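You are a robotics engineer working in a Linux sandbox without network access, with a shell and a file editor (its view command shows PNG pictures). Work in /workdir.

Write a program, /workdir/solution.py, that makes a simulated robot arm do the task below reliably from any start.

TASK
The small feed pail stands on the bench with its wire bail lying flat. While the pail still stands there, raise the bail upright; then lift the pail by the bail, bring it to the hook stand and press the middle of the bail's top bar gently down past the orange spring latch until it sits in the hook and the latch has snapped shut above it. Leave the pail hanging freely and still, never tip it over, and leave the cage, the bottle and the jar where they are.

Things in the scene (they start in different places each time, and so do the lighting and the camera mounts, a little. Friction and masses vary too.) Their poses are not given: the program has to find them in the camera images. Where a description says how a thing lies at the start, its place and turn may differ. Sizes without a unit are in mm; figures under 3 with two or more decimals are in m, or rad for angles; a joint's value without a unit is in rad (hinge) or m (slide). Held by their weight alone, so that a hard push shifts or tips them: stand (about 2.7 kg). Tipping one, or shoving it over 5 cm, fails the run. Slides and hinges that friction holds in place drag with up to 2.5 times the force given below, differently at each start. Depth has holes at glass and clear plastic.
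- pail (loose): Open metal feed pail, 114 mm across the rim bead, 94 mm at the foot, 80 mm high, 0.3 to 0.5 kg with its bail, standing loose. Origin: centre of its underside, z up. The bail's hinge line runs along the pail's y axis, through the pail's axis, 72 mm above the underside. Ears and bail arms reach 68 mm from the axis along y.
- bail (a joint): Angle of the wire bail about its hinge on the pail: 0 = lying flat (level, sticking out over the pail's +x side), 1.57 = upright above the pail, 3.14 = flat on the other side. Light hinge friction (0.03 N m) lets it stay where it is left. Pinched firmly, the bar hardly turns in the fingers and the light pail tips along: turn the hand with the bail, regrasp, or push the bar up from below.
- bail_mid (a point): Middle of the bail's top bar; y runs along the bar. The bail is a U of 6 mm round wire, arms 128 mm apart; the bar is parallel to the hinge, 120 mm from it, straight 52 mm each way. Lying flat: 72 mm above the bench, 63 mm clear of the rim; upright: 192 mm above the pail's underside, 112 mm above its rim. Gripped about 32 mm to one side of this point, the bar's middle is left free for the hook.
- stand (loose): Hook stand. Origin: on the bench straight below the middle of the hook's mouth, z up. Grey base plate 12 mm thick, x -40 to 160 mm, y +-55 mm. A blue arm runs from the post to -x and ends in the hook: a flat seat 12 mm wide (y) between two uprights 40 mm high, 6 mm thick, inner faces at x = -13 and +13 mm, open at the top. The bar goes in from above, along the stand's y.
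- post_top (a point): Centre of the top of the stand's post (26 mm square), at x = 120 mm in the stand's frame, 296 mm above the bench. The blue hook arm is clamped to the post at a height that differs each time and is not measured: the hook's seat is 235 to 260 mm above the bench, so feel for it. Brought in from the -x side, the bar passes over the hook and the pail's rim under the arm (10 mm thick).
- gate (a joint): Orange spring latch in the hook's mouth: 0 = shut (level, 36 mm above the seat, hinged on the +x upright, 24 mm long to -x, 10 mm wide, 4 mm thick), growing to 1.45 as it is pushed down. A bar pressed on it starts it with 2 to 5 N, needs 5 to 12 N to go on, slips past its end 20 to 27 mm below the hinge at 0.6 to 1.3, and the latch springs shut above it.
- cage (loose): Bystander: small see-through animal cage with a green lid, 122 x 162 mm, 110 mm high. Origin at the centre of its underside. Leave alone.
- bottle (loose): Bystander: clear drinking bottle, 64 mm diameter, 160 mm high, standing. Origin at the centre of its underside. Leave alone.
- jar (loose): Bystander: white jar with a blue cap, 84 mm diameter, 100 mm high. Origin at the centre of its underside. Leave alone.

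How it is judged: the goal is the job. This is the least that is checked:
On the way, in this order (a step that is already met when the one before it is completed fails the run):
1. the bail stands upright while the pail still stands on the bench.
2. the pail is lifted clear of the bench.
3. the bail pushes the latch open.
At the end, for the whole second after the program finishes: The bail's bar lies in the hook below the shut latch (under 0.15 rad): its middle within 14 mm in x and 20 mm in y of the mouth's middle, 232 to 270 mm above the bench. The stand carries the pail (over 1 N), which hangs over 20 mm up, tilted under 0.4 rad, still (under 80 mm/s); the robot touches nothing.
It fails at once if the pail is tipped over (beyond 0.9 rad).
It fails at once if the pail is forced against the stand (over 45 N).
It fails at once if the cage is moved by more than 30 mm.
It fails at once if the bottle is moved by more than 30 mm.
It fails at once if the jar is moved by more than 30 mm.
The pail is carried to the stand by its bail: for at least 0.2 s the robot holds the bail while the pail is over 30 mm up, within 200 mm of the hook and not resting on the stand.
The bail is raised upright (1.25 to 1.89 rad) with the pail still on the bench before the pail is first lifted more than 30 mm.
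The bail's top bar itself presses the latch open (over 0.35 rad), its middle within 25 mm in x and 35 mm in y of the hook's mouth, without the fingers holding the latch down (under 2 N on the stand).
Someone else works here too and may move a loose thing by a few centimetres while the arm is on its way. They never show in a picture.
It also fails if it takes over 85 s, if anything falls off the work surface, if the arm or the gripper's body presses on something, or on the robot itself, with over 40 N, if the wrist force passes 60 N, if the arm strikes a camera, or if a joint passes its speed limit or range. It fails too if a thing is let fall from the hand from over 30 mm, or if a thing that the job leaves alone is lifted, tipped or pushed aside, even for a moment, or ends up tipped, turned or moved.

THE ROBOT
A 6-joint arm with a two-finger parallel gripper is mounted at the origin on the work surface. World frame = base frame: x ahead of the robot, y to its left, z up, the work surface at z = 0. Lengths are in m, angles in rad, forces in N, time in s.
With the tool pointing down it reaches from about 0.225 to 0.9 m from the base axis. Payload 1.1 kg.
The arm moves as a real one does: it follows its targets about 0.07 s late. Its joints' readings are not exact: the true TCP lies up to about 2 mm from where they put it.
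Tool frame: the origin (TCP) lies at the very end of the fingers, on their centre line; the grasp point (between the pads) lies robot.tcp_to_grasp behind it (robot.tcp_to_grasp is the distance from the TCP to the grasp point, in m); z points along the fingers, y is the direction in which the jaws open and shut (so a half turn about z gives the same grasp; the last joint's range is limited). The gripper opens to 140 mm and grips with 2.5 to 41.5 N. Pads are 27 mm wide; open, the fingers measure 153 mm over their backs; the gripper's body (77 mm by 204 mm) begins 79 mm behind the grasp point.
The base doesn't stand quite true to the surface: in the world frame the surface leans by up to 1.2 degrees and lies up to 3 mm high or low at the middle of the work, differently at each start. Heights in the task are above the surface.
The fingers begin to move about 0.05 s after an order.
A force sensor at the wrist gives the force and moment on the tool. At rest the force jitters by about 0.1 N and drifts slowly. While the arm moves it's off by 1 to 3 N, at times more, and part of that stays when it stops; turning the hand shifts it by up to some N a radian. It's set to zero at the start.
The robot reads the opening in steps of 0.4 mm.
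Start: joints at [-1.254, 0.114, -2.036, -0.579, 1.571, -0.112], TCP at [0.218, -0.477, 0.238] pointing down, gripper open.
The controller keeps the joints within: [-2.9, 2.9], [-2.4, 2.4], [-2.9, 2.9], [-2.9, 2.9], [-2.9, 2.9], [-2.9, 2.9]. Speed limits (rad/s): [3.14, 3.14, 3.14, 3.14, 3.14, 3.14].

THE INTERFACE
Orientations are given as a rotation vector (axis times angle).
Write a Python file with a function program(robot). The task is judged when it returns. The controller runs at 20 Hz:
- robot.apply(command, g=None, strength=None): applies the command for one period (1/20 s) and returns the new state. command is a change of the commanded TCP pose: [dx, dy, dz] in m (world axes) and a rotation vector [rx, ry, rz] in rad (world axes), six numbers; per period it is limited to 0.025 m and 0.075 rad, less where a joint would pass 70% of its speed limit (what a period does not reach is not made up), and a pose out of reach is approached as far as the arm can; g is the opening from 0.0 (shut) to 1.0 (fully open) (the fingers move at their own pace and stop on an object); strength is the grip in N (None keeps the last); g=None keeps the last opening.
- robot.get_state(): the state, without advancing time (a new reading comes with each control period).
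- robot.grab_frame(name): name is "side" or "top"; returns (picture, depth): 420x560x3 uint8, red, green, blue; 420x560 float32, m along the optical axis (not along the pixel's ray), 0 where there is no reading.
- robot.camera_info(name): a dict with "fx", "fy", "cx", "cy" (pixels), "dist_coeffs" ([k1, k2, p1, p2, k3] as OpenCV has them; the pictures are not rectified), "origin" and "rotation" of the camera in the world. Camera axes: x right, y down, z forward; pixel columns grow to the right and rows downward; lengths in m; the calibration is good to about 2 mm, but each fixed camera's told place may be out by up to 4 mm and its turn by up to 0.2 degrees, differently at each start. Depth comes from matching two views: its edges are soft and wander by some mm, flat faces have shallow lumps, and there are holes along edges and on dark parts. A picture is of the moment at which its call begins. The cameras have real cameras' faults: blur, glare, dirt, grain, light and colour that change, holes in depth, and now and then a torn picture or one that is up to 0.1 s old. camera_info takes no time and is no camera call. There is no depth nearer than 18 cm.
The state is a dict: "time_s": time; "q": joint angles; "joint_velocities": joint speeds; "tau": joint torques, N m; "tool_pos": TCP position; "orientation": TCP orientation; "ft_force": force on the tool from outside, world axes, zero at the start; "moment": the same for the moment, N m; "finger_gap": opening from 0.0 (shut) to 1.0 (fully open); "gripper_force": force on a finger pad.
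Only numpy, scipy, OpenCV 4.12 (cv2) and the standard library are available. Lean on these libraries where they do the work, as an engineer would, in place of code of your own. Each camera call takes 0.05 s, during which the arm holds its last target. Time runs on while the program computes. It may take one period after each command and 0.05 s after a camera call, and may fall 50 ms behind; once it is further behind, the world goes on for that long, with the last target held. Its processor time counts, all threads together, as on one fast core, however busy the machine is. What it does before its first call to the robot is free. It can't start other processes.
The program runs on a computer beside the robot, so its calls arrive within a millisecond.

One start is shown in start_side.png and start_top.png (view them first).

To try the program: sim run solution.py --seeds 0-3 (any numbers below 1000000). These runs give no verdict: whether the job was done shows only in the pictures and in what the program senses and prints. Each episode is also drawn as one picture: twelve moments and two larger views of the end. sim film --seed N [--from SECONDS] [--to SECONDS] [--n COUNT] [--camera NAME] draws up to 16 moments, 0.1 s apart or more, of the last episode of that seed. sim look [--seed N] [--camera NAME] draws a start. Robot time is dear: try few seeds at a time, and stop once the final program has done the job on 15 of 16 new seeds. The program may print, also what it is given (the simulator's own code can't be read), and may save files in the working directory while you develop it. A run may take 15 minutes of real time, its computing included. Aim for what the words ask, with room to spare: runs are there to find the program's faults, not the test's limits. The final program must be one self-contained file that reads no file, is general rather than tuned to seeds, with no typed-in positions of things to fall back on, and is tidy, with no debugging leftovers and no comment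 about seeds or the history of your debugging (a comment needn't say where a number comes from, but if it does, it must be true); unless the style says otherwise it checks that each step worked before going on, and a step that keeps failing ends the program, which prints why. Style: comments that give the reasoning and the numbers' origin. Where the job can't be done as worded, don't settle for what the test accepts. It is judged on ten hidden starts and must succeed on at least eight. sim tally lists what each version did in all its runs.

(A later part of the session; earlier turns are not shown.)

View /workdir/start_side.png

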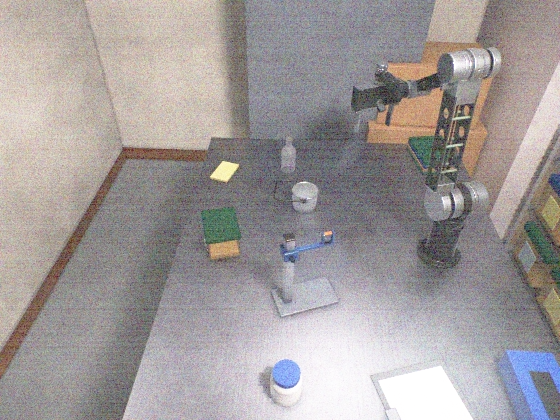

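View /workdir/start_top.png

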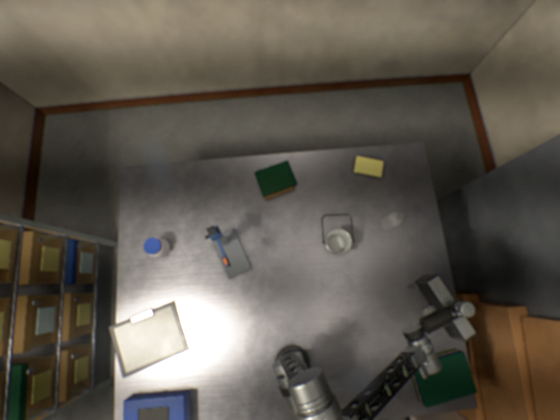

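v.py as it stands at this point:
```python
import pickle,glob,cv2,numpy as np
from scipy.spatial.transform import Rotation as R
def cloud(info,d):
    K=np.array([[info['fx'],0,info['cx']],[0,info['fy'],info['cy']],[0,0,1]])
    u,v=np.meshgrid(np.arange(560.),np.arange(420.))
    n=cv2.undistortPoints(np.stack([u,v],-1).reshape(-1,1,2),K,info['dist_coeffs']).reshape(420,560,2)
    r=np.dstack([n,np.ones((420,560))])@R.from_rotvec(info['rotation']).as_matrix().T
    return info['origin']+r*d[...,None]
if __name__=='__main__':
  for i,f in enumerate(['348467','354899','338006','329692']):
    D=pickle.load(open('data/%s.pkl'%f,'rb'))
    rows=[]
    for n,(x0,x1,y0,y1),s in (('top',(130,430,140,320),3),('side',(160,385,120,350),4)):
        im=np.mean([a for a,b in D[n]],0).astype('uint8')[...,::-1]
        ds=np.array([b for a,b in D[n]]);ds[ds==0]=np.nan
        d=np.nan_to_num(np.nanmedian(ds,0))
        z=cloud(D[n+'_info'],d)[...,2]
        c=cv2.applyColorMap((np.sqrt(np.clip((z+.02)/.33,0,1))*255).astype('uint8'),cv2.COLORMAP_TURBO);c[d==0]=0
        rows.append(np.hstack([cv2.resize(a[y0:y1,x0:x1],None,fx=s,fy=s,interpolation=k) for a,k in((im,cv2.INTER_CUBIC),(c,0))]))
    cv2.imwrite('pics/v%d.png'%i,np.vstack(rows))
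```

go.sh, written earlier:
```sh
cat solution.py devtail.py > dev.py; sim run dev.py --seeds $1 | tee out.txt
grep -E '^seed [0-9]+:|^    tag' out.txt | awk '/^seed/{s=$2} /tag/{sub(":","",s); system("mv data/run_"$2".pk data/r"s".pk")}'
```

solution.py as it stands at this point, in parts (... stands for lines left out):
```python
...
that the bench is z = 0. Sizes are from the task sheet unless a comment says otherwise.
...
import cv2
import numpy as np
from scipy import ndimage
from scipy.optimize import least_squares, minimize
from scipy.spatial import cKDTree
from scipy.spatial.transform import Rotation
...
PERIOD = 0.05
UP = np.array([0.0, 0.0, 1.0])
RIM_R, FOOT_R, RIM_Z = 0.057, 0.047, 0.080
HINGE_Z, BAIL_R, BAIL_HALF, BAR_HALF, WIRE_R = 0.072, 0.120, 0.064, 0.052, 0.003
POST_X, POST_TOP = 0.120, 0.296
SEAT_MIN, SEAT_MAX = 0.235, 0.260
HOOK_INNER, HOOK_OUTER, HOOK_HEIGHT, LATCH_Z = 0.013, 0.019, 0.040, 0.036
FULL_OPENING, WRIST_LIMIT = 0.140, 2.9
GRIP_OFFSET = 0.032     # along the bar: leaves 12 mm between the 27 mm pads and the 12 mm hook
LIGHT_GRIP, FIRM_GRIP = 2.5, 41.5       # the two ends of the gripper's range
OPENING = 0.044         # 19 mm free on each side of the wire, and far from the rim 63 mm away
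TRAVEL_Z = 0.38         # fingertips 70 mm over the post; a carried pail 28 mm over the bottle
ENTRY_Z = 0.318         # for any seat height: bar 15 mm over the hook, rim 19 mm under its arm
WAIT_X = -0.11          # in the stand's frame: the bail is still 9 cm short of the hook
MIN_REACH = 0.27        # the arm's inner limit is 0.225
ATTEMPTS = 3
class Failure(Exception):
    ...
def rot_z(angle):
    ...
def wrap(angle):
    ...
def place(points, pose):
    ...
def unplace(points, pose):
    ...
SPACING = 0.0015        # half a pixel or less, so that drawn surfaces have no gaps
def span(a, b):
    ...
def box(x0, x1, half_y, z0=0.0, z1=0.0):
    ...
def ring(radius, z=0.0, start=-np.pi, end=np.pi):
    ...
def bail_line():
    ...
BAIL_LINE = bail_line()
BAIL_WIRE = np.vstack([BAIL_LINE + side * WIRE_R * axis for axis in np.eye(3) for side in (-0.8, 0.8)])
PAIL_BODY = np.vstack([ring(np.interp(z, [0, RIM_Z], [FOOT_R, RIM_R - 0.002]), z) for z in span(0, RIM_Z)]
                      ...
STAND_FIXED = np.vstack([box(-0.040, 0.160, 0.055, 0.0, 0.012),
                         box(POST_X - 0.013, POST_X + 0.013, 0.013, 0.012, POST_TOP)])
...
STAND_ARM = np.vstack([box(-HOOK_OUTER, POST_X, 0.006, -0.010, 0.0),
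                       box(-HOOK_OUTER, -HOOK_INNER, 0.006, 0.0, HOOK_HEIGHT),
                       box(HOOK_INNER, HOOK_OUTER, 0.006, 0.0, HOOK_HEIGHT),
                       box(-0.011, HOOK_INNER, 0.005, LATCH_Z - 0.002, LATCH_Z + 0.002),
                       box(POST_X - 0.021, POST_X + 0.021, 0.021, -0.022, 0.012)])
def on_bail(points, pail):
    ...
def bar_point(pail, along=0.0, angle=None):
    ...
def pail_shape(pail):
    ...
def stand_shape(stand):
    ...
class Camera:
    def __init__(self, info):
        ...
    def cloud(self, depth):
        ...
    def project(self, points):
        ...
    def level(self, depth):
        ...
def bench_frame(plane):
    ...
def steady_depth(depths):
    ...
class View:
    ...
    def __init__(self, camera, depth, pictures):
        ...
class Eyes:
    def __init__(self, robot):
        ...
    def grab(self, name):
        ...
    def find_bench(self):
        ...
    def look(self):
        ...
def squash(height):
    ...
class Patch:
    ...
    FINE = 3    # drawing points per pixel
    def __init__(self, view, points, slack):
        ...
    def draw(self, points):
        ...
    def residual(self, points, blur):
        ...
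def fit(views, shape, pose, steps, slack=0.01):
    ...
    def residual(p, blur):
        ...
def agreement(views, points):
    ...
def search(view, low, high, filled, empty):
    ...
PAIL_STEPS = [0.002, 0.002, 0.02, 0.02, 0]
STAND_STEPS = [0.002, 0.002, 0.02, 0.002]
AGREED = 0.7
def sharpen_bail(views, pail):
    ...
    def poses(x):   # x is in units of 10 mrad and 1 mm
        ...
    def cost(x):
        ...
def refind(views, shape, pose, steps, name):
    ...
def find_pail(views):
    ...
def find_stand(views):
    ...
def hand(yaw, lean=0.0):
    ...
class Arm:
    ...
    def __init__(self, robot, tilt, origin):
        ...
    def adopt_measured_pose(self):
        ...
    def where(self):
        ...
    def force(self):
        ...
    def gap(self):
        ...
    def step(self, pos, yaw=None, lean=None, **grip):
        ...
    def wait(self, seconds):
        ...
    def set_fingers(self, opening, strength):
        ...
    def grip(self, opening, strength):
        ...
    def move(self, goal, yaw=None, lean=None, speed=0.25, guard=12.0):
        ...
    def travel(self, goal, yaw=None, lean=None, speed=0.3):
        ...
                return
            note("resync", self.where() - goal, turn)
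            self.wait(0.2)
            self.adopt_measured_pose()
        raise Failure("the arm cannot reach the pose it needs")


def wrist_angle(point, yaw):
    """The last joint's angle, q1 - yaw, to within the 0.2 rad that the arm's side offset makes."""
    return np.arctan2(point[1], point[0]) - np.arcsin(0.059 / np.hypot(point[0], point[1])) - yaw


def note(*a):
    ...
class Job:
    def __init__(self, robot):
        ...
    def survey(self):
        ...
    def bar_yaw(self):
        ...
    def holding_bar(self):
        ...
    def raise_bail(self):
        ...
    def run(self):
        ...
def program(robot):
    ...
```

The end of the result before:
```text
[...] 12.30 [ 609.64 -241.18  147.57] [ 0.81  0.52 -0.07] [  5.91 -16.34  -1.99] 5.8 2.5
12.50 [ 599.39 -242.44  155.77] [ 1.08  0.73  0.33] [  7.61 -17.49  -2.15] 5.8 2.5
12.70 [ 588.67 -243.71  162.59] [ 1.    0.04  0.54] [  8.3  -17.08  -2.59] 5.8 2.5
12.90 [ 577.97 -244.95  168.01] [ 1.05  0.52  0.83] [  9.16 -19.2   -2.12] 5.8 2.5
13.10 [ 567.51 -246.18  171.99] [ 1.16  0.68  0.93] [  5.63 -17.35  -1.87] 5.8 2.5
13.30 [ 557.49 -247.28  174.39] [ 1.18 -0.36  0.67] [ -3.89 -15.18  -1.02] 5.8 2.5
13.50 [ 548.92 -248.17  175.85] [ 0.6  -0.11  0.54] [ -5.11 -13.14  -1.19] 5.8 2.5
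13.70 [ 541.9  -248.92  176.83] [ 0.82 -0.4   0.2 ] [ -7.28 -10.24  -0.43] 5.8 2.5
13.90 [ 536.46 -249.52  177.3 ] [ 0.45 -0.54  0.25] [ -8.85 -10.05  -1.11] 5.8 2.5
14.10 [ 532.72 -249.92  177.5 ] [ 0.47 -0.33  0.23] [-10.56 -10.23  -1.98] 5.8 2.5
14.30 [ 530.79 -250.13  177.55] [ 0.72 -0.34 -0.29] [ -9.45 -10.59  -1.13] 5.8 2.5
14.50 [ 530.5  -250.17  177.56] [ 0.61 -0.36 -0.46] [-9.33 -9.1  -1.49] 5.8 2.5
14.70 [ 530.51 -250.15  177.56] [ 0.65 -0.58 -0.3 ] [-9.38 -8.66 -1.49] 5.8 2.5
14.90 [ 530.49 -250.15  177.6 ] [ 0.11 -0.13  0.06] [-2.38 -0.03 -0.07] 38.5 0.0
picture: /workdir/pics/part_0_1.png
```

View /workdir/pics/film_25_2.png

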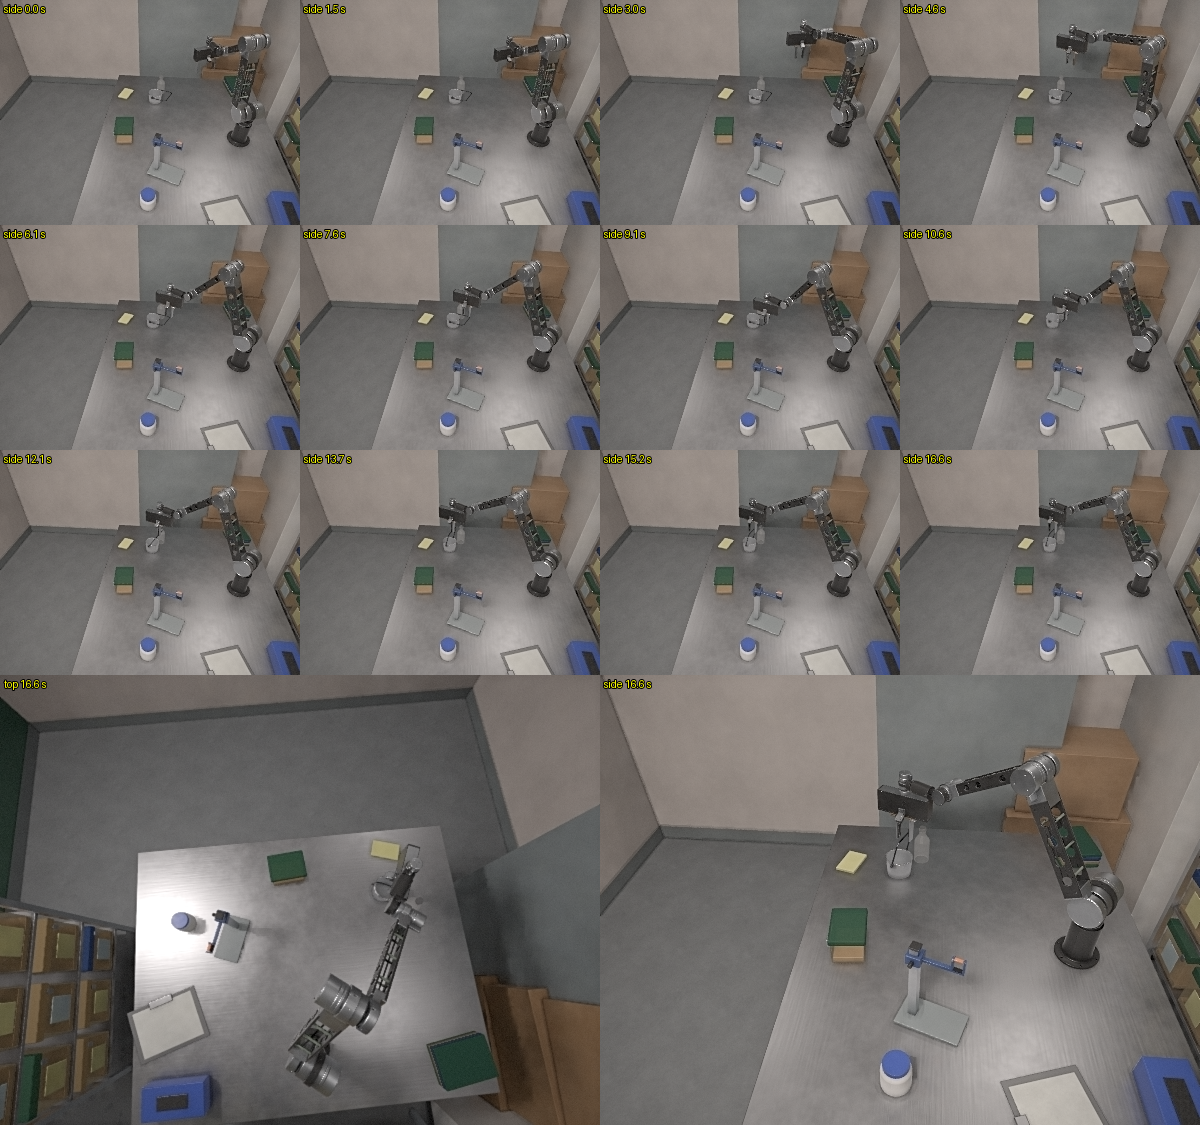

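```bash
cd /workdir; cat > k2.py <<'E'
import pickle,numpy as np,cv2
from v import cloud
L,F,I=pickle.load(open('data/motion.pk','rb'))
s,f=F[0];im=np.full((700,1600,3),255,'uint8')
a=s['q'][0];Rz=np.array([[np.cos(a),-np.sin(a),0],[np.sin(a),np.cos(a),0],[0,0,1]])
for n in f:
    d=np.median([b for a,b in f[n]],0);Q=(cloud(I[n],d)[d>0]-s['tool_pos'])@Rz
    for q in Q[(Q[:,2]>0)&(Q[:,2]<.34)&(Q[:,0]>-.3)&(abs(Q[:,1])<.17)&(Q[:,0]<.08)]:
        c=(0,0,255) if n=='side' else (255,0,0)
        cv2.circle(im,(int(600+q[0]*2000),int(300-q[1]*2000)),1,c,-1);cv2.circle(im,(int(1400+q[0]*2000),int(700-q[2]*2000)),1,c,-1)
for k in range(0,1600,100):cv2.line(im,(k,0),(k,700),(200,200,200));cv2.line(im,(0,k),(1600,k),(200,200,200))
cv2.imwrite('pics/g.png',im)
E
python3 k2.py
```

View /workdir/pics/g.png

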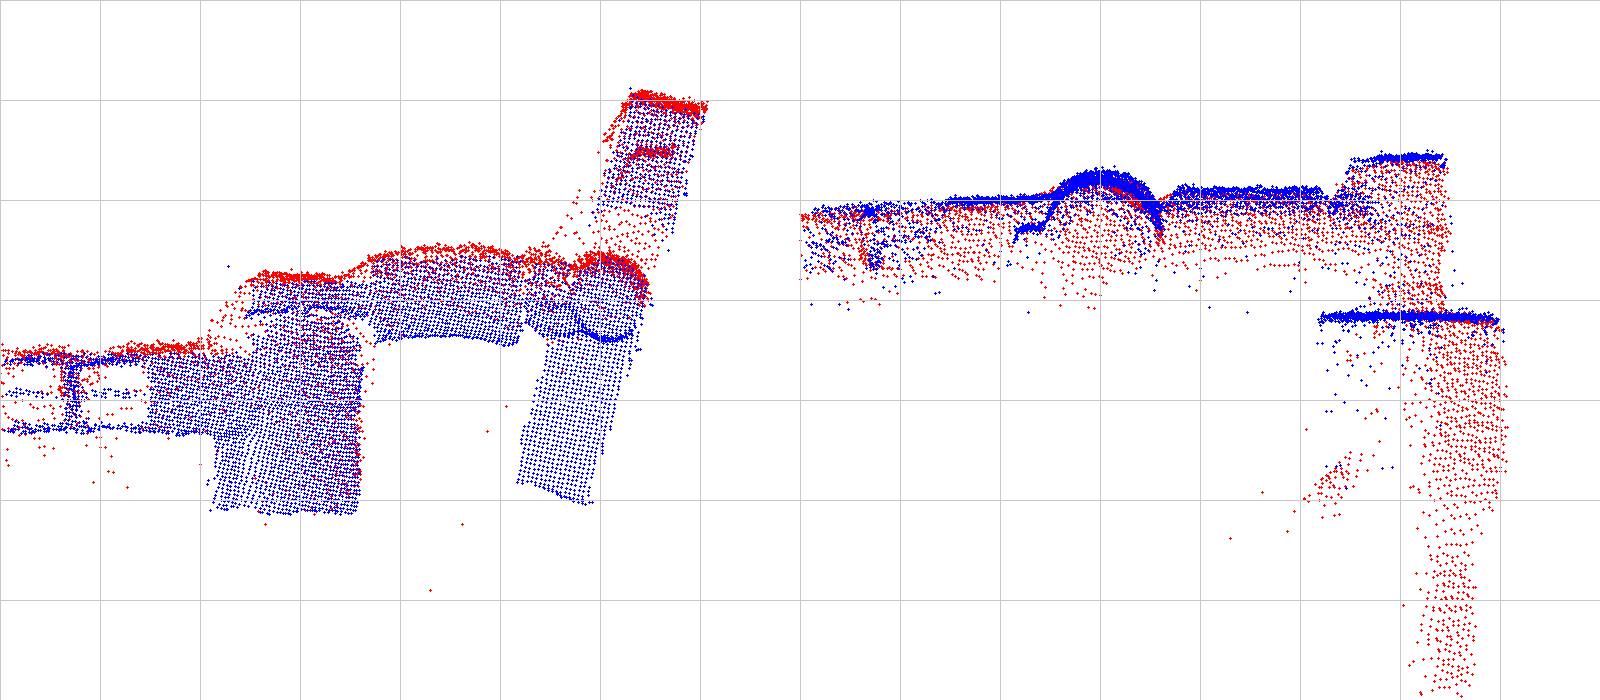

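```bash
cd /workdir; python3 - <<'E'
s=open('solution.py').read()
i=s.index('def wrist_angle')
s=s[:i]+'''def base_angle(point):
    """The first joint's angle with the wrist at `point`; the wrist is 59 mm left of the arm's plane."""
    return np.arctan2(point[1], point[0]) - np.arcsin(0.059 / np.hypot(point[0], point[1]))


# The gripper's body in the tool frame, from the grasp point; its length is measured in the pictures.
HAND_BODY = np.mgrid[-0.039:0.039:5j, -0.102:0.102:12j, -0.18:-0.079:6j].reshape(3, -1).T


def clearance(obstacles, pos, yaw, lean):
    """Distance from the gripper's body and the wrist to the nearest obstacle.

    The wrist, as measured in the pictures: a link 0.22 m behind the grasp point that runs 0.15 m
    towards the base, square to the fingers, then a housing 0.1 m to the right; radius 33 mm.
    """
    rot = hand(yaw, lean)
    back = rot.apply(-UP)
    wrist = pos + 0.22 * back
    right = rot_z(base_angle(wrist)) @ [0, -1, 0]
    inwards = np.cross(right, back) / np.linalg.norm(np.cross(right, back))
    knee = wrist + 0.15 * inwards
    links = np.vstack([np.linspace(wrist, knee, 8), np.linspace(knee, knee + 0.1 * right, 6)])
    return min(obstacles.query(pos + rot.apply(HAND_BODY))[0].min(), obstacles.query(links)[0].min() - 0.033)


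def note(*a):
    pass


# ------------------------------------------------------------------ the job

class Job:
    def __init__(self, robot):
        self.eyes = Eyes(robot)
        self.arm = Arm(robot, *self.eyes.find_bench())
        views = self.eyes.look()
        self.pail, self.stand = find_pail(views), find_stand(views)
        # Besides the stand, only what is over 105 mm high (the bottle) can reach the gripper's body.
        top = views[0]
        tall = top.points[top.valid & (top.height > 0.105) & (top.height < 0.2)]
        self.obstacles = cKDTree(np.vstack([tall, stand_shape(self.stand)[::20]]))
        self.weight = self.hanging_force = self.grip_side = None
        note("survey", self.pail, self.stand)

    def run(self):
        self.retry("raising the bail", self.raise_bail, self.let_go_and_look)
        self.retry("lifting the pail", self.lift_pail, self.let_go_and_look)
        self.carry()
        self.retry("clipping the bail in", self.clip_in, self.back_out, self.put_down)
        self.leave()

    def retry(self, name, step, recover, give_up=None):
        for attempt in range(1, ATTEMPTS + 1):
            try:
                return step()
            except Failure as why:
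                print(f"Attempt {attempt} at {name} failed: {why}.")
                recover()
        if give_up:
            give_up()
        raise Failure(f"{name} failed {ATTEMPTS} times")

    # -- looking again

    def see_pail(self):
        views = self.eyes.look()
        seen = sharpen_bail(views, refind(views, pail_shape, self.pail, PAIL_STEPS, "pail"))
        note("pail", seen)
        return seen

    def pail_has_moved(self):
        """Look again. Under 7 mm is within the scatter of a half-hidden view: keep the older fit."""
        seen = self.see_pail()
        moved = max(np.linalg.norm(bar_point(seen, y) - bar_point(self.pail, y)) for y in (-0.03, 0.03)) > 0.007
        if moved:
            self.pail = seen
        return moved

    def stand_has_moved(self):
        seen = refind(self.eyes.look(), stand_shape, self.stand, STAND_STEPS[:3] + [0], "stand")
        moved = np.linalg.norm(seen[:2] - self.stand[:2]) > 0.007 or abs(wrap(seen[2] - self.stand[2])) > 0.08
        if moved:
            self.stand = seen
        return moved

    def let_go_and_look(self):
        """After a miss: set down whatever is held, rise, draw back and find the pail anew."""
        arm = self.arm
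        if self.holding_bar() and arm.pos[2] > HINGE_Z + BAIL_R:
            arm.move([*arm.pos[:2], HINGE_Z + BAIL_R], speed=0.05)
        arm.grip(OPENING, LIGHT_GRIP)
        arm.move([*arm.pos[:2], TRAVEL_Z], lean=0.0)
        arm.travel([*arm.pos[:2] * MIN_REACH / np.linalg.norm(arm.pos[:2]), TRAVEL_Z])
        views = self.eyes.look()
        # The bail may have been left at any angle: try several and keep the best.
        rough = fit(views, pail_shape, self.pail, PAIL_STEPS[:2] + [0, 0, 0], slack=0.05)
        fits = [fit(views, pail_shape, [*rough[:3], angle, 0], PAIL_STEPS) for angle in np.arange(0.1, 2.0, 0.3)]
        self.pail = max(fits, key=lambda pail: agreement(views, pail_shape(pail)))
        self.pail = self.see_pail()

    # -- raising the bail

    def bar_yaw(self):
        """Of the two hand turns that fit the bar, the one nearer the middle of the wrist's range."""
        middle = base_angle(self.pail)
        return middle + wrap(2 * (self.pail[2] + np.pi / 2 - middle)) / 2

    def bar_sense(self):
        """+1 if tool x runs along the pail's +y, else -1."""
        return np.sign(np.sin(self.bar_yaw() - self.pail[2]))

    def holding_bar(self):
        return 0.003 < self.arm.gap() < 0.010

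    def plan_strokes(self):
        """(first angle, last angle, first lean, last lean) for each stroke up to upright.

        The hand turns with the bail, since even the lightest pinch brakes the bar enough to drag
        the pail along. Turning through all 90 degrees at once would sweep the gripper's body low
        over the neighbours, so it is done in strokes of about 30 degrees.
        """
        count = max(1, int(np.ceil(abs(np.pi / 2 - self.pail[3]) / 0.55)))
        angles = np.linspace(self.pail[3], np.pi / 2, count + 1)
        yaw, sense = self.bar_yaw(), self.bar_sense()
        strokes = []
        for first, last in zip(angles, angles[1:]):
            def room(outward):      # `outward`: the hand's lean away from the pail as the stroke starts
                return min(clearance(self.obstacles, bar_point(self.pail, angle=angle), yaw,
                                     sense * (outward - (angle - first))) for angle in np.linspace(first, last, 3))
            # Leaning out over a low bar would bring the body down to the height of cage and jar.
            choices = (0.0, -0.13, -0.26, -0.39) if first < 0.4 else ((last - first) / 2, 0.1, 0.4, -0.1, 0.55, -0.25)
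            outward = max(choices, key=lambda choice: min(room(choice), 0.03))
            note("room", outward, room(outward))
            if room(outward) < 0.004:
                raise Failure("there is no room for the hand beside the bail")
            strokes.append((first, last, sense * outward, sense * (outward - (last - first))))
        return strokes

    def reach_bar(self, along, lean):
        """Put the open fingers astride the bar, looking once more from just above it.

        `along` and `lean` are asked anew after each look, as they depend on where the pail is.
        """
        arm = self.arm
        for _ in range(ATTEMPTS + 1):
            arm.travel(bar_point(self.pail, along()) + 0.05 * UP, self.bar_yaw(), lean(), speed=0.25)
            if not self.pail_has_moved():
                above = hand(arm.yaw, arm.lean).apply(-0.025 * UP)
                if abs(arm.lean) > 0.05:
                    arm.move(bar_point(self.pail, along()) + above, speed=0.08, guard=4.0)
                arm.move(bar_point(self.pail, along()), speed=0.08, guard=4.0)
                return
        raise Failure("the pail does not stay in one place")

    def close_on_bar(self, strength):
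        self.arm.grip(0.0, strength)
        if not self.holding_bar():
            raise Failure("the fingers closed without the bar between them")

    def go_over_pail(self):
        arm = self.arm
        arm.set_fingers(OPENING, FIRM_GRIP)
        arm.move([*arm.pos[:2], TRAVEL_Z])
        arm.travel([*bar_point(self.pail)[:2], TRAVEL_Z], self.bar_yaw())

    def raise_bail(self):
        arm = self.arm
        self.go_over_pail()
        self.reach_bar(lambda: 0.0, lambda: self.plan_strokes()[0][2])
        for first, last, first_lean, last_lean in self.plan_strokes():
            arm.move(arm.pos, lean=first_lean, guard=4.0)
            arm.wait(0.1)
            note("stroke")
            self.close_on_bar(LIGHT_GRIP)
            for share in (1 - np.cos(np.linspace(0, np.pi, 32))) / 2:
                self.pail[3] = first + share * (last - first)
                arm.step(bar_point(self.pail), lean=first_lean + share * (last_lean - first_lean))
            arm.wait(0.15)
            if not self.holding_bar():
                raise Failure("the bar slipped out of the fingers")
            note("open")
            arm.grip(0.03, LIGHT_GRIP)
        arm.set_fingers(OPENING, LIGHT_GRIP)
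        arm.move(arm.pos, lean=0.0, guard=4.0)
        arm.move(arm.pos + 0.05 * UP, guard=4.0)
        self.pail_has_moved()
        if abs(self.pail[3] - np.pi / 2) > 0.2:     # upright is +-0.32; the fit is good to about 0.05
            raise Failure(f"the bail stands at {self.pail[3]:.2f} rad, not upright")

    # -- lifting and carrying

    def hook_yaw(self):
        """The hand turn that lays the bar along the stand's y: the nearer one the wrist can make."""
        middle = base_angle(place([WAIT_X / 2, 0, 0], self.stand))
        turns = [middle + wrap(self.stand[2] + side - middle) for side in (np.pi / 2, -np.pi / 2)]
        return min(turns, key=lambda yaw: (abs(yaw - middle) > WRIST_LIMIT - 0.5, abs(yaw - self.bar_yaw())))

    def lift_pail(self):
        arm = self.arm
        # Grip on the side that will be the stand's -y: there the hand hides least from the side camera.
        self.carry_turn = wrap(self.hook_yaw() - self.stand[2])
        along = -GRIP_OFFSET * np.sign(self.carry_turn) * self.bar_sense()
        if arm.pos[2] > TRAVEL_Z - 0.01:
            self.go_over_pail()
            self.reach_bar(lambda: along, lambda: 0.0)
        else:
            arm.move(bar_point(self.pail, along) + 0.05 * UP, self.bar_yaw())
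            arm.move(bar_point(self.pail, along), speed=0.08, guard=4.0)
        arm.wait(0.15)
        empty = arm.wait(0.3)
        self.close_on_bar(LIGHT_GRIP)       # first lightly, so that the bar is centred without a jolt
        arm.grip(0.0, FIRM_GRIP)
        note("lift")
        self.lift_off = arm.pos, arm.yaw
        arm.move(arm.pos + 0.015 * UP, speed=0.04)
        arm.wait(0.15)
        force, moment = arm.wait(0.4) - empty
        self.weight = -force[2]
        note("weight", self.weight, "lever", -(moment @ rot_z(arm.yaw))[1] / force[2], "expected", GRIP_OFFSET * np.sign(self.carry_turn))
        if not (self.holding_bar() and 2.0 < self.weight < 6.5):    # 0.3 to 0.5 kg, give or take drift
            raise Failure(f"the hand carries {self.weight:.1f} N, which is not the pail")

    def at_hook(self, x, z):
        """Where the hand must be for the bar's middle to be at (x, 0, z) in the stand's frame."""
        return place([x, -GRIP_OFFSET, z], self.stand)

    def carry_yaw(self):
        middle = base_angle(self.at_hook(0, 0))
        return middle + wrap(self.stand[2] + self.carry_turn - middle)

    def carry(self):
        """Up, then round to the front of the hook by a corner that keeps the pail off the stand."""
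        arm = self.arm
        arm.move([*arm.pos[:2], TRAVEL_Z], speed=0.2)
        corner = place([WAIT_X, 0.15 * np.sign(unplace(arm.pos, self.stand)[1]), 0], self.stand)
        corner *= max(1, MIN_REACH / np.linalg.norm(corner))
        self.corner = corner + TRAVEL_Z * UP
        arm.travel(self.corner, self.carry_yaw(), speed=0.25)
        arm.travel(self.at_hook(WAIT_X, ENTRY_Z), speed=0.2)
        if not self.holding_bar():
            raise Failure("the pail was lost on the way")

    # -- clipping in

    def feel_hook(self):
        """Touch the outer upright with the bar; returns the x at which the mouth's middle really is."""
        arm = self.arm
        touch_x, z = -HOOK_OUTER - WIRE_R, self.stand[3] + HOOK_HEIGHT / 2
        ahead = rot_z(self.stand[2])[:, 0]
        arm.move(self.at_hook(touch_x - 0.016, z), speed=0.08, guard=5.0)
        arm.wait(0.2)
        resting = arm.wait(0.3)[0]
        note("feel")
        # At 8 mm/s the arm's lag lets the force grow to only a few N; the stand shifts from about 8 N.
        for x in np.arange(touch_x - 0.016, touch_x + 0.016, 0.008 * PERIOD):
            arm.step(self.at_hook(x, z))
            if (resting - arm.force()) @ ahead > 1.2:       # six times the noise at this speed
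                found = unplace(arm.where(), self.stand)[0]
                arm.step(self.at_hook(found - 0.002, z))
                arm.move(self.at_hook(found - 0.007, z))
                note("felt", found - touch_x)
                return found - touch_x
        raise Failure("the hook is not where it was seen")

    def press_home(self, x):
        """Lower the bar through the latch until the seat has taken the pail's weight."""
        arm = self.arm
        z = self.stand[3] + HOOK_HEIGHT + WIRE_R + 0.014
        arm.move(self.at_hook(x, z), speed=0.06, guard=5.0)
        arm.wait(0.2)
        hanging = arm.wait(0.3)[0][2]
        first_touch, peak, snapped = None, 0.0, False
        note("press")
        while z > SEAT_MIN - 0.010:
            z -= (0.006 if snapped else 0.012) * PERIOD
            arm.step(self.at_hook(x, z))
            push, height = arm.force()[2] - hanging, arm.where()[2]
            if first_touch is None:
                first_touch = height if push > 1.2 else None
                continue
            travel, peak = first_touch - height, max(peak, push)
            # The latch gives way to 12 N at most and lets the bar past 24 to 31 mm after first
            # touch; the seat comes at 38 mm. Anything much stiffer is an upright.
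            if not snapped and travel > 0.018 and push < 0.4 * peak:
                snapped = True
                note("snapped", travel, peak)
            elif snapped and travel > 0.030 and push > self.weight:
                note("seated", travel, height, height - WIRE_R - self.stand[3])
                return
            elif push > 20.0:
                raise Failure(f"the bar jammed {travel * 1000:.0f} mm after first touch")
        raise Failure("the bar found no seat")

    def clip_in(self):
        arm = self.arm
        for x in (WAIT_X, -0.06):
            for _ in range(ATTEMPTS):
                arm.travel(self.at_hook(x, ENTRY_Z), self.carry_yaw(), speed=0.12)
                if not self.stand_has_moved():
                    break
        arm.move(self.at_hook(-0.05, self.stand[3] + HOOK_HEIGHT / 2), speed=0.12, guard=5.0)
        mouth = self.feel_hook()
        over = self.stand[3] + HOOK_HEIGHT + WIRE_R + 0.016
        arm.move([*arm.pos[:2], over], speed=0.1, guard=5.0)
        # 2 mm towards the latch's free end: more leverage, and still 8 mm from the upright.
        self.press_home(mouth - 0.002)

    def back_out(self):
        arm = self.arm
        arm.move([*arm.pos[:2], ENTRY_Z], speed=0.04, guard=25.0)
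        arm.travel(self.at_hook(WAIT_X, ENTRY_Z), speed=0.1)

    def put_down(self):
        arm = self.arm
        pos, yaw = self.lift_off
        arm.travel(self.corner)
        arm.travel([*pos[:2], TRAVEL_Z], yaw)
        arm.move(pos, speed=0.12)
        arm.grip(OPENING, LIGHT_GRIP)
        arm.move([*pos[:2], TRAVEL_Z])

    def leave(self):
        arm = self.arm
        arm.wait(0.2)
        bar = place([unplace(arm.where(), self.stand)[0], 0, arm.where()[2]], self.stand)
        arm.grip(0.03, LIGHT_GRIP)
        note("released")
        arm.move([*arm.pos[:2], TRAVEL_Z], speed=0.12, guard=5.0)
        arm.move(self.at_hook(WAIT_X, TRAVEL_Z + 0.03))
        arm.wait(1.5)
        hung = np.array([*bar[:2], self.stand[2], np.pi / 2, bar[2] - HINGE_Z - BAIL_R])
        views = self.eyes.look()
        both = lambda pail: np.vstack([pail_shape(pail), stand_shape(self.stand)])
        seen = fit(views, both, hung, [0.002, 0.002, 0, 0, 0.002])
        note("hung", hung, seen - hung, agreement(views, both(seen)), agreement(views, pail_shape(seen)))


def program(robot):
    try:
        Job(robot).run()
    except Failure as why:
        print(f"Stopped: {why}.")
'''
open('solution.py','w').write(s)
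E
bash go.sh 1-3
```

```text
seed 1: stopped at 51.01 s: the program stopped with an error, or used up its computing time (51.01 s, 1.56 s of it while the program computed)
  peaks (forces smoothed over 0.04 s; joint_speed as a share of its limit): {'wrist_N': 7.86, 'joint_speed': 0.43}
  printed:
    Traceback (most recent call last):
      File "/workdir/dev.py", line 852, in program
        _p.dump((_L,_N,_F,I),open('data/run_%s.pk'%tag,'wb'))
        ~~~~~~~^^^^^^^^^^^^^^^^^^^^^^^^^^^^^^^^^^^^^^^^^^^^^^
    OSError: [Errno 27] File too large
    1.1 refind pail [0.5076 0.1196 1.6781 0.0811 0.    ] 0.9225
    1.5 refind stand [ 0.5604 -0.1478 -0.081   0.2531] 0.97
    1.5 survey [0.5082 0.1184 1.6813 0.067  0.    ] [ 0.5604 -0.1478 -0.081   0.2531]
    6.7 room 0.0 0.1501
    6.7 room 0.2506 0.1645
    6.7 room 0.2506 0.1275
    9.0 refind pail [0.5058 0.1211 1.6562 0.0999 0.    ] 0.9297
    9.1 pail [0.5067 0.1204 1.6619 0.1009 0.    ]
    10.1 room 0.0 0.1501
    10.1 room 0.2506 0.1645
    10.1 room 0.2506 0.1275
    10.3 stroke
    12.5 open
    14.1 stroke
    16.2 open
    17.5 stroke
    19.7 open
    21.7 refind pail [0.5098 0.1146 1.6118 1.5468 0.    ] 0.9304
    21.8 pail [0.5109 0.1162 1.6542 1.5415 0.    ]
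    24.4 lift
    25.5 weight 4.5356 lever 0.0336 expected 0.032
    31.6 refind stand [ 0.56   -0.1499 -0.0658  0.2531] 0.964
    32.9 refind stand [ 0.56   -0.15   -0.0693  0.2531] 0.9713
    34.4 feel
    37.1 felt 0.0025
    39.0 press
    42.5 snapped 0.0242 9.7664
    45.5 seated 0.0383 0.2516 -0.0044
    46.2 released
    51.0 hung [ 0.5618 -0.1479 -0.081   1.5708  0.0595] [-0.0008  0.      0.      0.     -0.0027] 0.9677 0.9319
    tag 354899
seed 2: stopped at 49.95 s: the program stopped with an error, or used up its computing time (49.95 s, 2.0 s of it while the program computed)
  peaks (forces smoothed over 0.04 s; joint_speed as a share of its limit): {'wrist_N': 7.73, 'joint_speed': 0.58}; upsets: ['pail was moved 19 mm at 5.5 s']
  printed:
    Traceback (most recent call last):
      File "/workdir/dev.py", line 852, in program
        _p.dump((_L,_N,_F,I),open('data/run_%s.pk'%tag,'wb'))
        ~~~~~~~^^^^^^^^^^^^^^^^^^^^^^^^^^^^^^^^^^^^^^^^^^^^^^
    OSError: [Errno 27] File too large
    1.2 refind pail [ 0.5971 -0.3766  2.7837  0.0087  0.    ] 0.9163
    1.5 refind stand [ 0.439   0.3328 -0.3328  0.2521] 0.9737
    1.5 survey [ 0.5972 -0.3788  2.732   0.0259  0.    ] [ 0.439   0.3328 -0.3328  0.2521]
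    4.3 room 0.0 0.0743
    4.3 room 0.2575 0.1054
    4.3 room 0.2575 0.1283
    6.9 refind pail [ 0.6134 -0.3876  2.7214  0.0257  0.    ] 0.9049
    7.0 pail [ 0.6149 -0.3867  2.7153  0.036   0.    ]
    7.0 room 0.0 0.0743
    7.0 room 0.2558 0.1043
    7.0 room 0.2558 0.1268
    8.1 refind pail [ 0.6128 -0.3873  2.7302  0.0403  0.    ] 0.9027
    8.2 pail [ 0.6146 -0.3867  2.7135  0.0389  0.    ]
    9.2 room 0.0 0.0743
    9.2 room 0.2558 0.1043
    9.2 room 0.2558 0.1268
    9.4 stroke
    11.5 open
    13.2 stroke
    15.3 open
    16.6 stroke
    18.8 open
    20.8 refind pail [ 0.6161 -0.3935  2.7252  1.5639  0.    ] 0.9391
    20.9 pail [ 0.6182 -0.3922  2.7232  1.5762  0.    ]
    23.5 lift
    24.6 weight 4.2012 lever 0.0361 expected 0.032
    32.6 refind stand [ 0.4386  0.333  -0.3304  0.2521] 0.97
    34.0 refind stand [ 0.4385  0.3327 -0.328   0.2521] 0.9729
    35.5 feel
    37.0 felt -0.0072
    38.9 press
    41.6 snapped 0.0237 9.0547
    44.6 seated 0.0384 0.2596 0.0045
    45.4 released
    50.0 hung [ 0.4312  0.3355 -0.3328  1.5708  0.0674] [ 0.0082  0.0021  0.      0.     -0.0022] 0.9734 0.9504
    tag 338006
seed 3: stopped at 51.52 s: the program stopped with an error, or used up its computing time (51.52 s, 1.82 s of it while the program computed)
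  peaks (forces smoothed over 0.04 s; joint_speed as a share of its limit): {'wrist_N': 7.7, 'joint_speed': 0.55}; upsets: ['pail was moved 25 mm at 7.3 s']
  printed:
    Traceback (most recent call last):
      File "/workdir/dev.py", line 852, in program
        _p.dump((_L,_N,_F,I),open('data/run_%s.pk'%tag,'wb'))
        ~~~~~~~^^^^^^^^^^^^^^^^^^^^^^^^^^^^^^^^^^^^^^^^^^^^^^
    OSError: [Errno 27] File too large
    1.1 refind pail [0.5624 0.0703 1.273  0.1481 0.    ] 0.9338
    1.4 refind stand [ 0.4367 -0.3414 -0.2851  0.2433] 0.9485
    1.4 survey [0.5617 0.0704 1.2832 0.1817 0.    ] [ 0.4367 -0.3414 -0.2851  0.2433]
    6.6 room 0.0 0.2279
    6.6 room 0.2315 0.2419
    6.6 room 0.2315 0.257
    8.9 refind pail [0.55   0.0938 1.2962 0.1677 0.    ] 0.9653
    8.9 pail [0.5498 0.0936 1.3052 0.1831 0.    ]
    8.9 room 0.0 0.2029
    8.9 room 0.2313 0.2181
    8.9 room 0.2313 0.2691
    10.1 refind pail [0.5513 0.094  1.3072 0.1691 0.    ] 0.9617
    10.2 pail [0.5502 0.094  1.3035 0.1801 0.    ]
    11.2 room 0.0 0.2029
    11.2 room 0.2313 0.2181
    11.2 room 0.2313 0.2691
    11.4 stroke
    13.5 open
    15.1 stroke
    17.2 open
    18.5 stroke
    20.6 open
    22.9 refind pail [0.5514 0.0803 1.3071 1.5194 0.    ] 0.9578
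    22.9 pail [0.5499 0.0808 1.3099 1.4751 0.    ]
    25.5 lift
    26.7 weight 3.5206 lever 0.0315 expected 0.032
    32.9 refind stand [ 0.4367 -0.3419 -0.2779  0.2433] 0.9637
    34.3 refind stand [ 0.4357 -0.3419 -0.2768  0.2433] 0.9598
    35.8 feel
    38.1 felt -0.0006
    40.0 press
    43.4 snapped 0.0253 10.0001
    46.1 seated 0.0383 0.2452 -0.0011
    46.8 released
    51.5 hung [ 0.4353 -0.341  -0.2851  1.5708  0.053 ] [ 0.0031 -0.0036  0.      0.     -0.0042] 0.9594 0.9394
    tag 329692
seed 1 drawn, picture: /workdir/pics/film_28_1.png
seed 2 drawn, picture: /workdir/pics/film_28_2.png
seed 3 drawn, picture: /workdir/pics/film_28_3.png
3 run
```

View /workdir/pics/film_28_3.png

```bash
cd /workdir; wc -l solution.py; rm data/r*.pk; sed -i 's/f=s.r.grab_frame(n);_F.append.*/return s.r.grab_frame(n)/' devtail.py; bash go.sh 6,8,9,14 | grep -v -E ' (room|open|released|press|lift|feel)( |$)'
```

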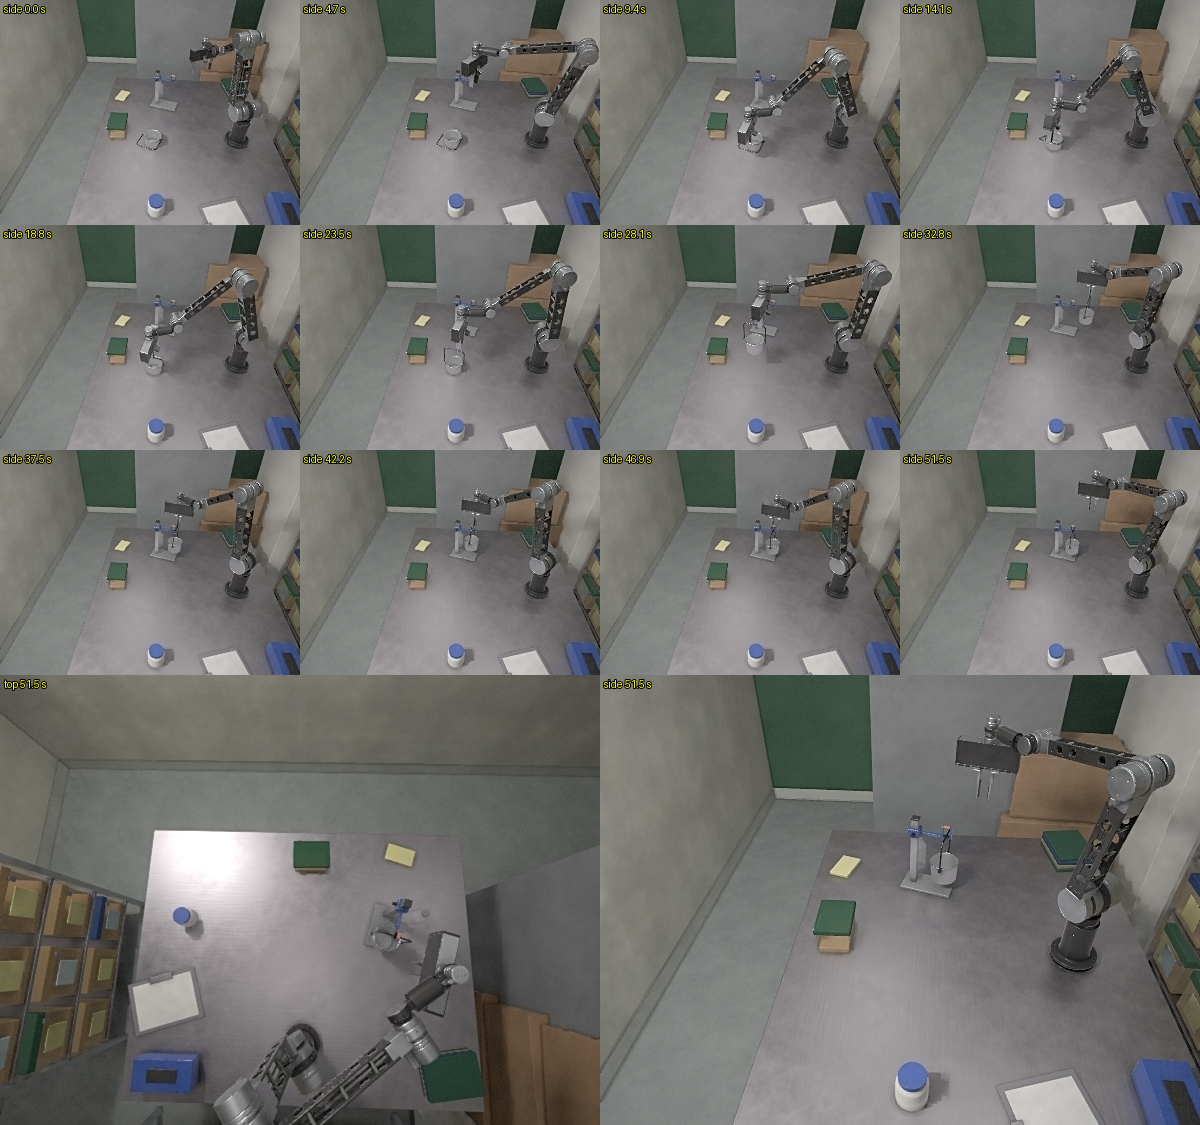

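```text
834 solution.py
seed 6: ran (48.99 s, 0.99 s of it while the program computed)
  peaks (forces smoothed over 0.04 s; joint_speed as a share of its limit): {'wrist_N': 7.66, 'joint_speed': 0.4}
  printed:
    1.0 refind pail [ 0.5174 -0.1879 -1.4237  0.0168  0.    ] 0.92
    1.3 refind stand [ 0.5101  0.3203 -0.1195  0.2381] 0.9625
    1.3 survey [ 0.5167 -0.1863 -1.4165  0.0381  0.    ] [ 0.5101  0.3203 -0.1195  0.2381]
    6.7 refind pail [ 0.5183 -0.1901 -1.4459  0.0124  0.    ] 0.9314
    6.7 pail [ 0.5187 -0.1903 -1.4114  0.0243  0.    ]
    7.9 stroke
    11.7 stroke
    15.2 stroke
    19.3 refind pail [ 0.518  -0.186  -1.404   1.6517  0.    ] 0.9624
    19.4 pail [ 0.5182 -0.1855 -1.3935  1.6505  0.    ]
    23.1 weight 3.8888 lever 0.0272 expected 0.032
    29.1 refind stand [ 0.5101  0.3205 -0.1264  0.2381] 0.9628
    30.5 refind stand [ 0.5098  0.3203 -0.1142  0.2381] 0.9717
    34.4 felt -0.0006
    39.3 snapped 0.0245 8.9267
    42.3 seated 0.0385 0.2432 0.0021
    47.7 hung [ 0.5084  0.3205 -0.1195  1.5708  0.0509] [ 0.0032 -0.0011  0.      0.     -0.0017] 0.9706 0.9536
    tag 388706
seed 8: ran (50.85 s, 2.3 s of it while the program computed)
  peaks (forces smoothed over 0.04 s; joint_speed as a share of its limit): {'wrist_N': 7.52, 'joint_speed': 0.5}; upsets: ['pail was moved 16 mm at 6.7 s']
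  printed:
    1.1 refind pail [ 0.4495 -0.1444  0.4112  0.0033  0.    ] 0.91
    1.5 refind stand [ 0.5463  0.1436 -0.1084  0.2442] 0.9688
    1.5 survey [ 0.4501 -0.1455  0.4251  0.0108  0.    ] [ 0.5463  0.1436 -0.1084  0.2442]
    8.0 refind pail [ 0.4569 -0.1314  0.3934  0.0234  0.    ] 0.9709
    8.1 pail [ 0.4582 -0.1322  0.4029  0.0071  0.    ]
    9.3 refind pail [ 0.4575 -0.1312  0.3989  0.0575  0.    ] 0.9416
    9.3 pail [ 0.458  -0.1323  0.4157  0.0186  0.    ]
    10.6 stroke
    14.4 stroke
    17.9 stroke
    22.2 refind pail [ 0.4476 -0.1314  0.4215  1.4918  0.    ] 0.9592
    22.3 pail [ 0.4485 -0.1317  0.3953  1.5075  0.    ]
    26.0 weight 3.5004 lever -0.0326 expected -0.032
    30.8 refind stand [ 0.5461  0.1425 -0.0981  0.2442] 0.9698
    32.2 refind stand [ 0.5459  0.1431 -0.1137  0.2442] 0.9765
    36.1 felt 0.0001
    41.1 snapped 0.0241 9.4135
    44.1 seated 0.0384 0.2482 0.001
    49.5 hung [ 0.5455  0.1437 -0.1084  1.5708  0.056 ] [-0.0031  0.0024  0.      0.      0.0013] 0.9739 0.9622
    tag 373101
seed 9: ran (53.62 s, 1.37 s of it while the program computed)
  peaks (forces smoothed over 0.04 s; joint_speed as a share of its limit): {'wrist_N': 8.08, 'joint_speed': 0.42}; upsets: ['pail was moved 22 mm at 8.3 s']
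  printed:
    1.1 refind pail [ 0.5661  0.4253 -1.77    0.0658  0.    ] 0.9089
    1.4 refind stand [ 0.4947 -0.2083  0.346   0.2623] 0.9694
    1.4 survey [ 0.5676  0.426  -1.7899  0.1057  0.    ] [ 0.4947 -0.2083  0.346   0.2623]
    9.5 refind pail [ 0.546   0.4137 -1.8149  0.0948  0.    ] 0.9288
    9.5 pail [ 0.5459  0.4137 -1.8209  0.11    0.    ]
    10.6 refind pail [ 0.5455  0.4134 -1.7866  0.0889  0.    ] 0.9296
    10.6 pail [ 0.5451  0.4143 -1.7714  0.0947  0.    ]
    11.8 stroke
    15.6 stroke
    19.0 stroke
    23.1 refind pail [ 0.55    0.4136 -1.8259  1.593   0.    ] 0.9353
    23.2 pail [ 0.5511  0.4139 -1.799   1.5874  0.    ]
    26.9 weight 4.5782 lever -0.0254 expected -0.032
    34.6 refind stand [ 0.4939 -0.2084  0.3512  0.2623] 0.9762
    35.9 refind stand [ 0.4932 -0.208   0.3421  0.2623] 0.9749
    39.0 felt -0.0054
    44.3 snapped 0.0254 9.0248
    47.1 seated 0.0385 0.2642 -0.0011
    52.3 hung [ 0.4883 -0.2106  0.346   1.5708  0.0719] [ 0.005  -0.0015  0.      0.      0.0001] 0.9767 0.9503
    tag 358873
seed 14: ran (51.88 s, 1.27 s of it while the program computed)
  peaks (forces smoothed over 0.04 s; joint_speed as a share of its limit): {'wrist_N': 7.85, 'joint_speed': 0.34}
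  printed:
    1.2 refind pail [0.4565 0.3412 2.7046 0.1164 0.    ] 0.9103
    1.6 refind stand [ 0.4824 -0.1631  0.1428  0.2482] 0.9512
    1.6 survey [0.4553 0.3425 2.7121 0.1147 0.    ] [ 0.4824 -0.1631  0.1428  0.2482]
    9.6 refind pail [0.457  0.3406 2.6883 0.1098 0.    ] 0.9296
    9.7 pail [0.457  0.3414 2.6908 0.1093 0.    ]
    10.9 stroke
    14.6 stroke
    18.0 stroke
    22.1 refind pail [0.4555 0.3405 2.6797 1.5525 0.    ] 0.916
    22.2 pail [0.4561 0.3407 2.7104 1.5667 0.    ]
    26.0 weight 3.7922 lever 0.0263 expected 0.032
    32.3 refind stand [ 0.4826 -0.1636  0.1529  0.2482] 0.9491
    33.7 refind stand [ 0.4825 -0.1627  0.1398  0.2482] 0.9558
    37.3 felt -0.0021
    42.3 snapped 0.0232 9.3694
    45.2 seated 0.0381 0.2521 0.0009
    50.6 hung [ 0.4792 -0.1636  0.1428  1.5708  0.06  ] [ 0.001  -0.0043  0.      0.     -0.0069] 0.9623 0.9291
    tag 351249
seed 6 drawn, picture: /workdir/pics/film_32_6.png
seed 8 drawn, picture: /workdir/pics/film_32_8.png
seed 9 drawn, picture: /workdir/pics/film_32_9.png
seed 14 drawn, picture: /workdir/pics/film_32_14.png
4 run
```

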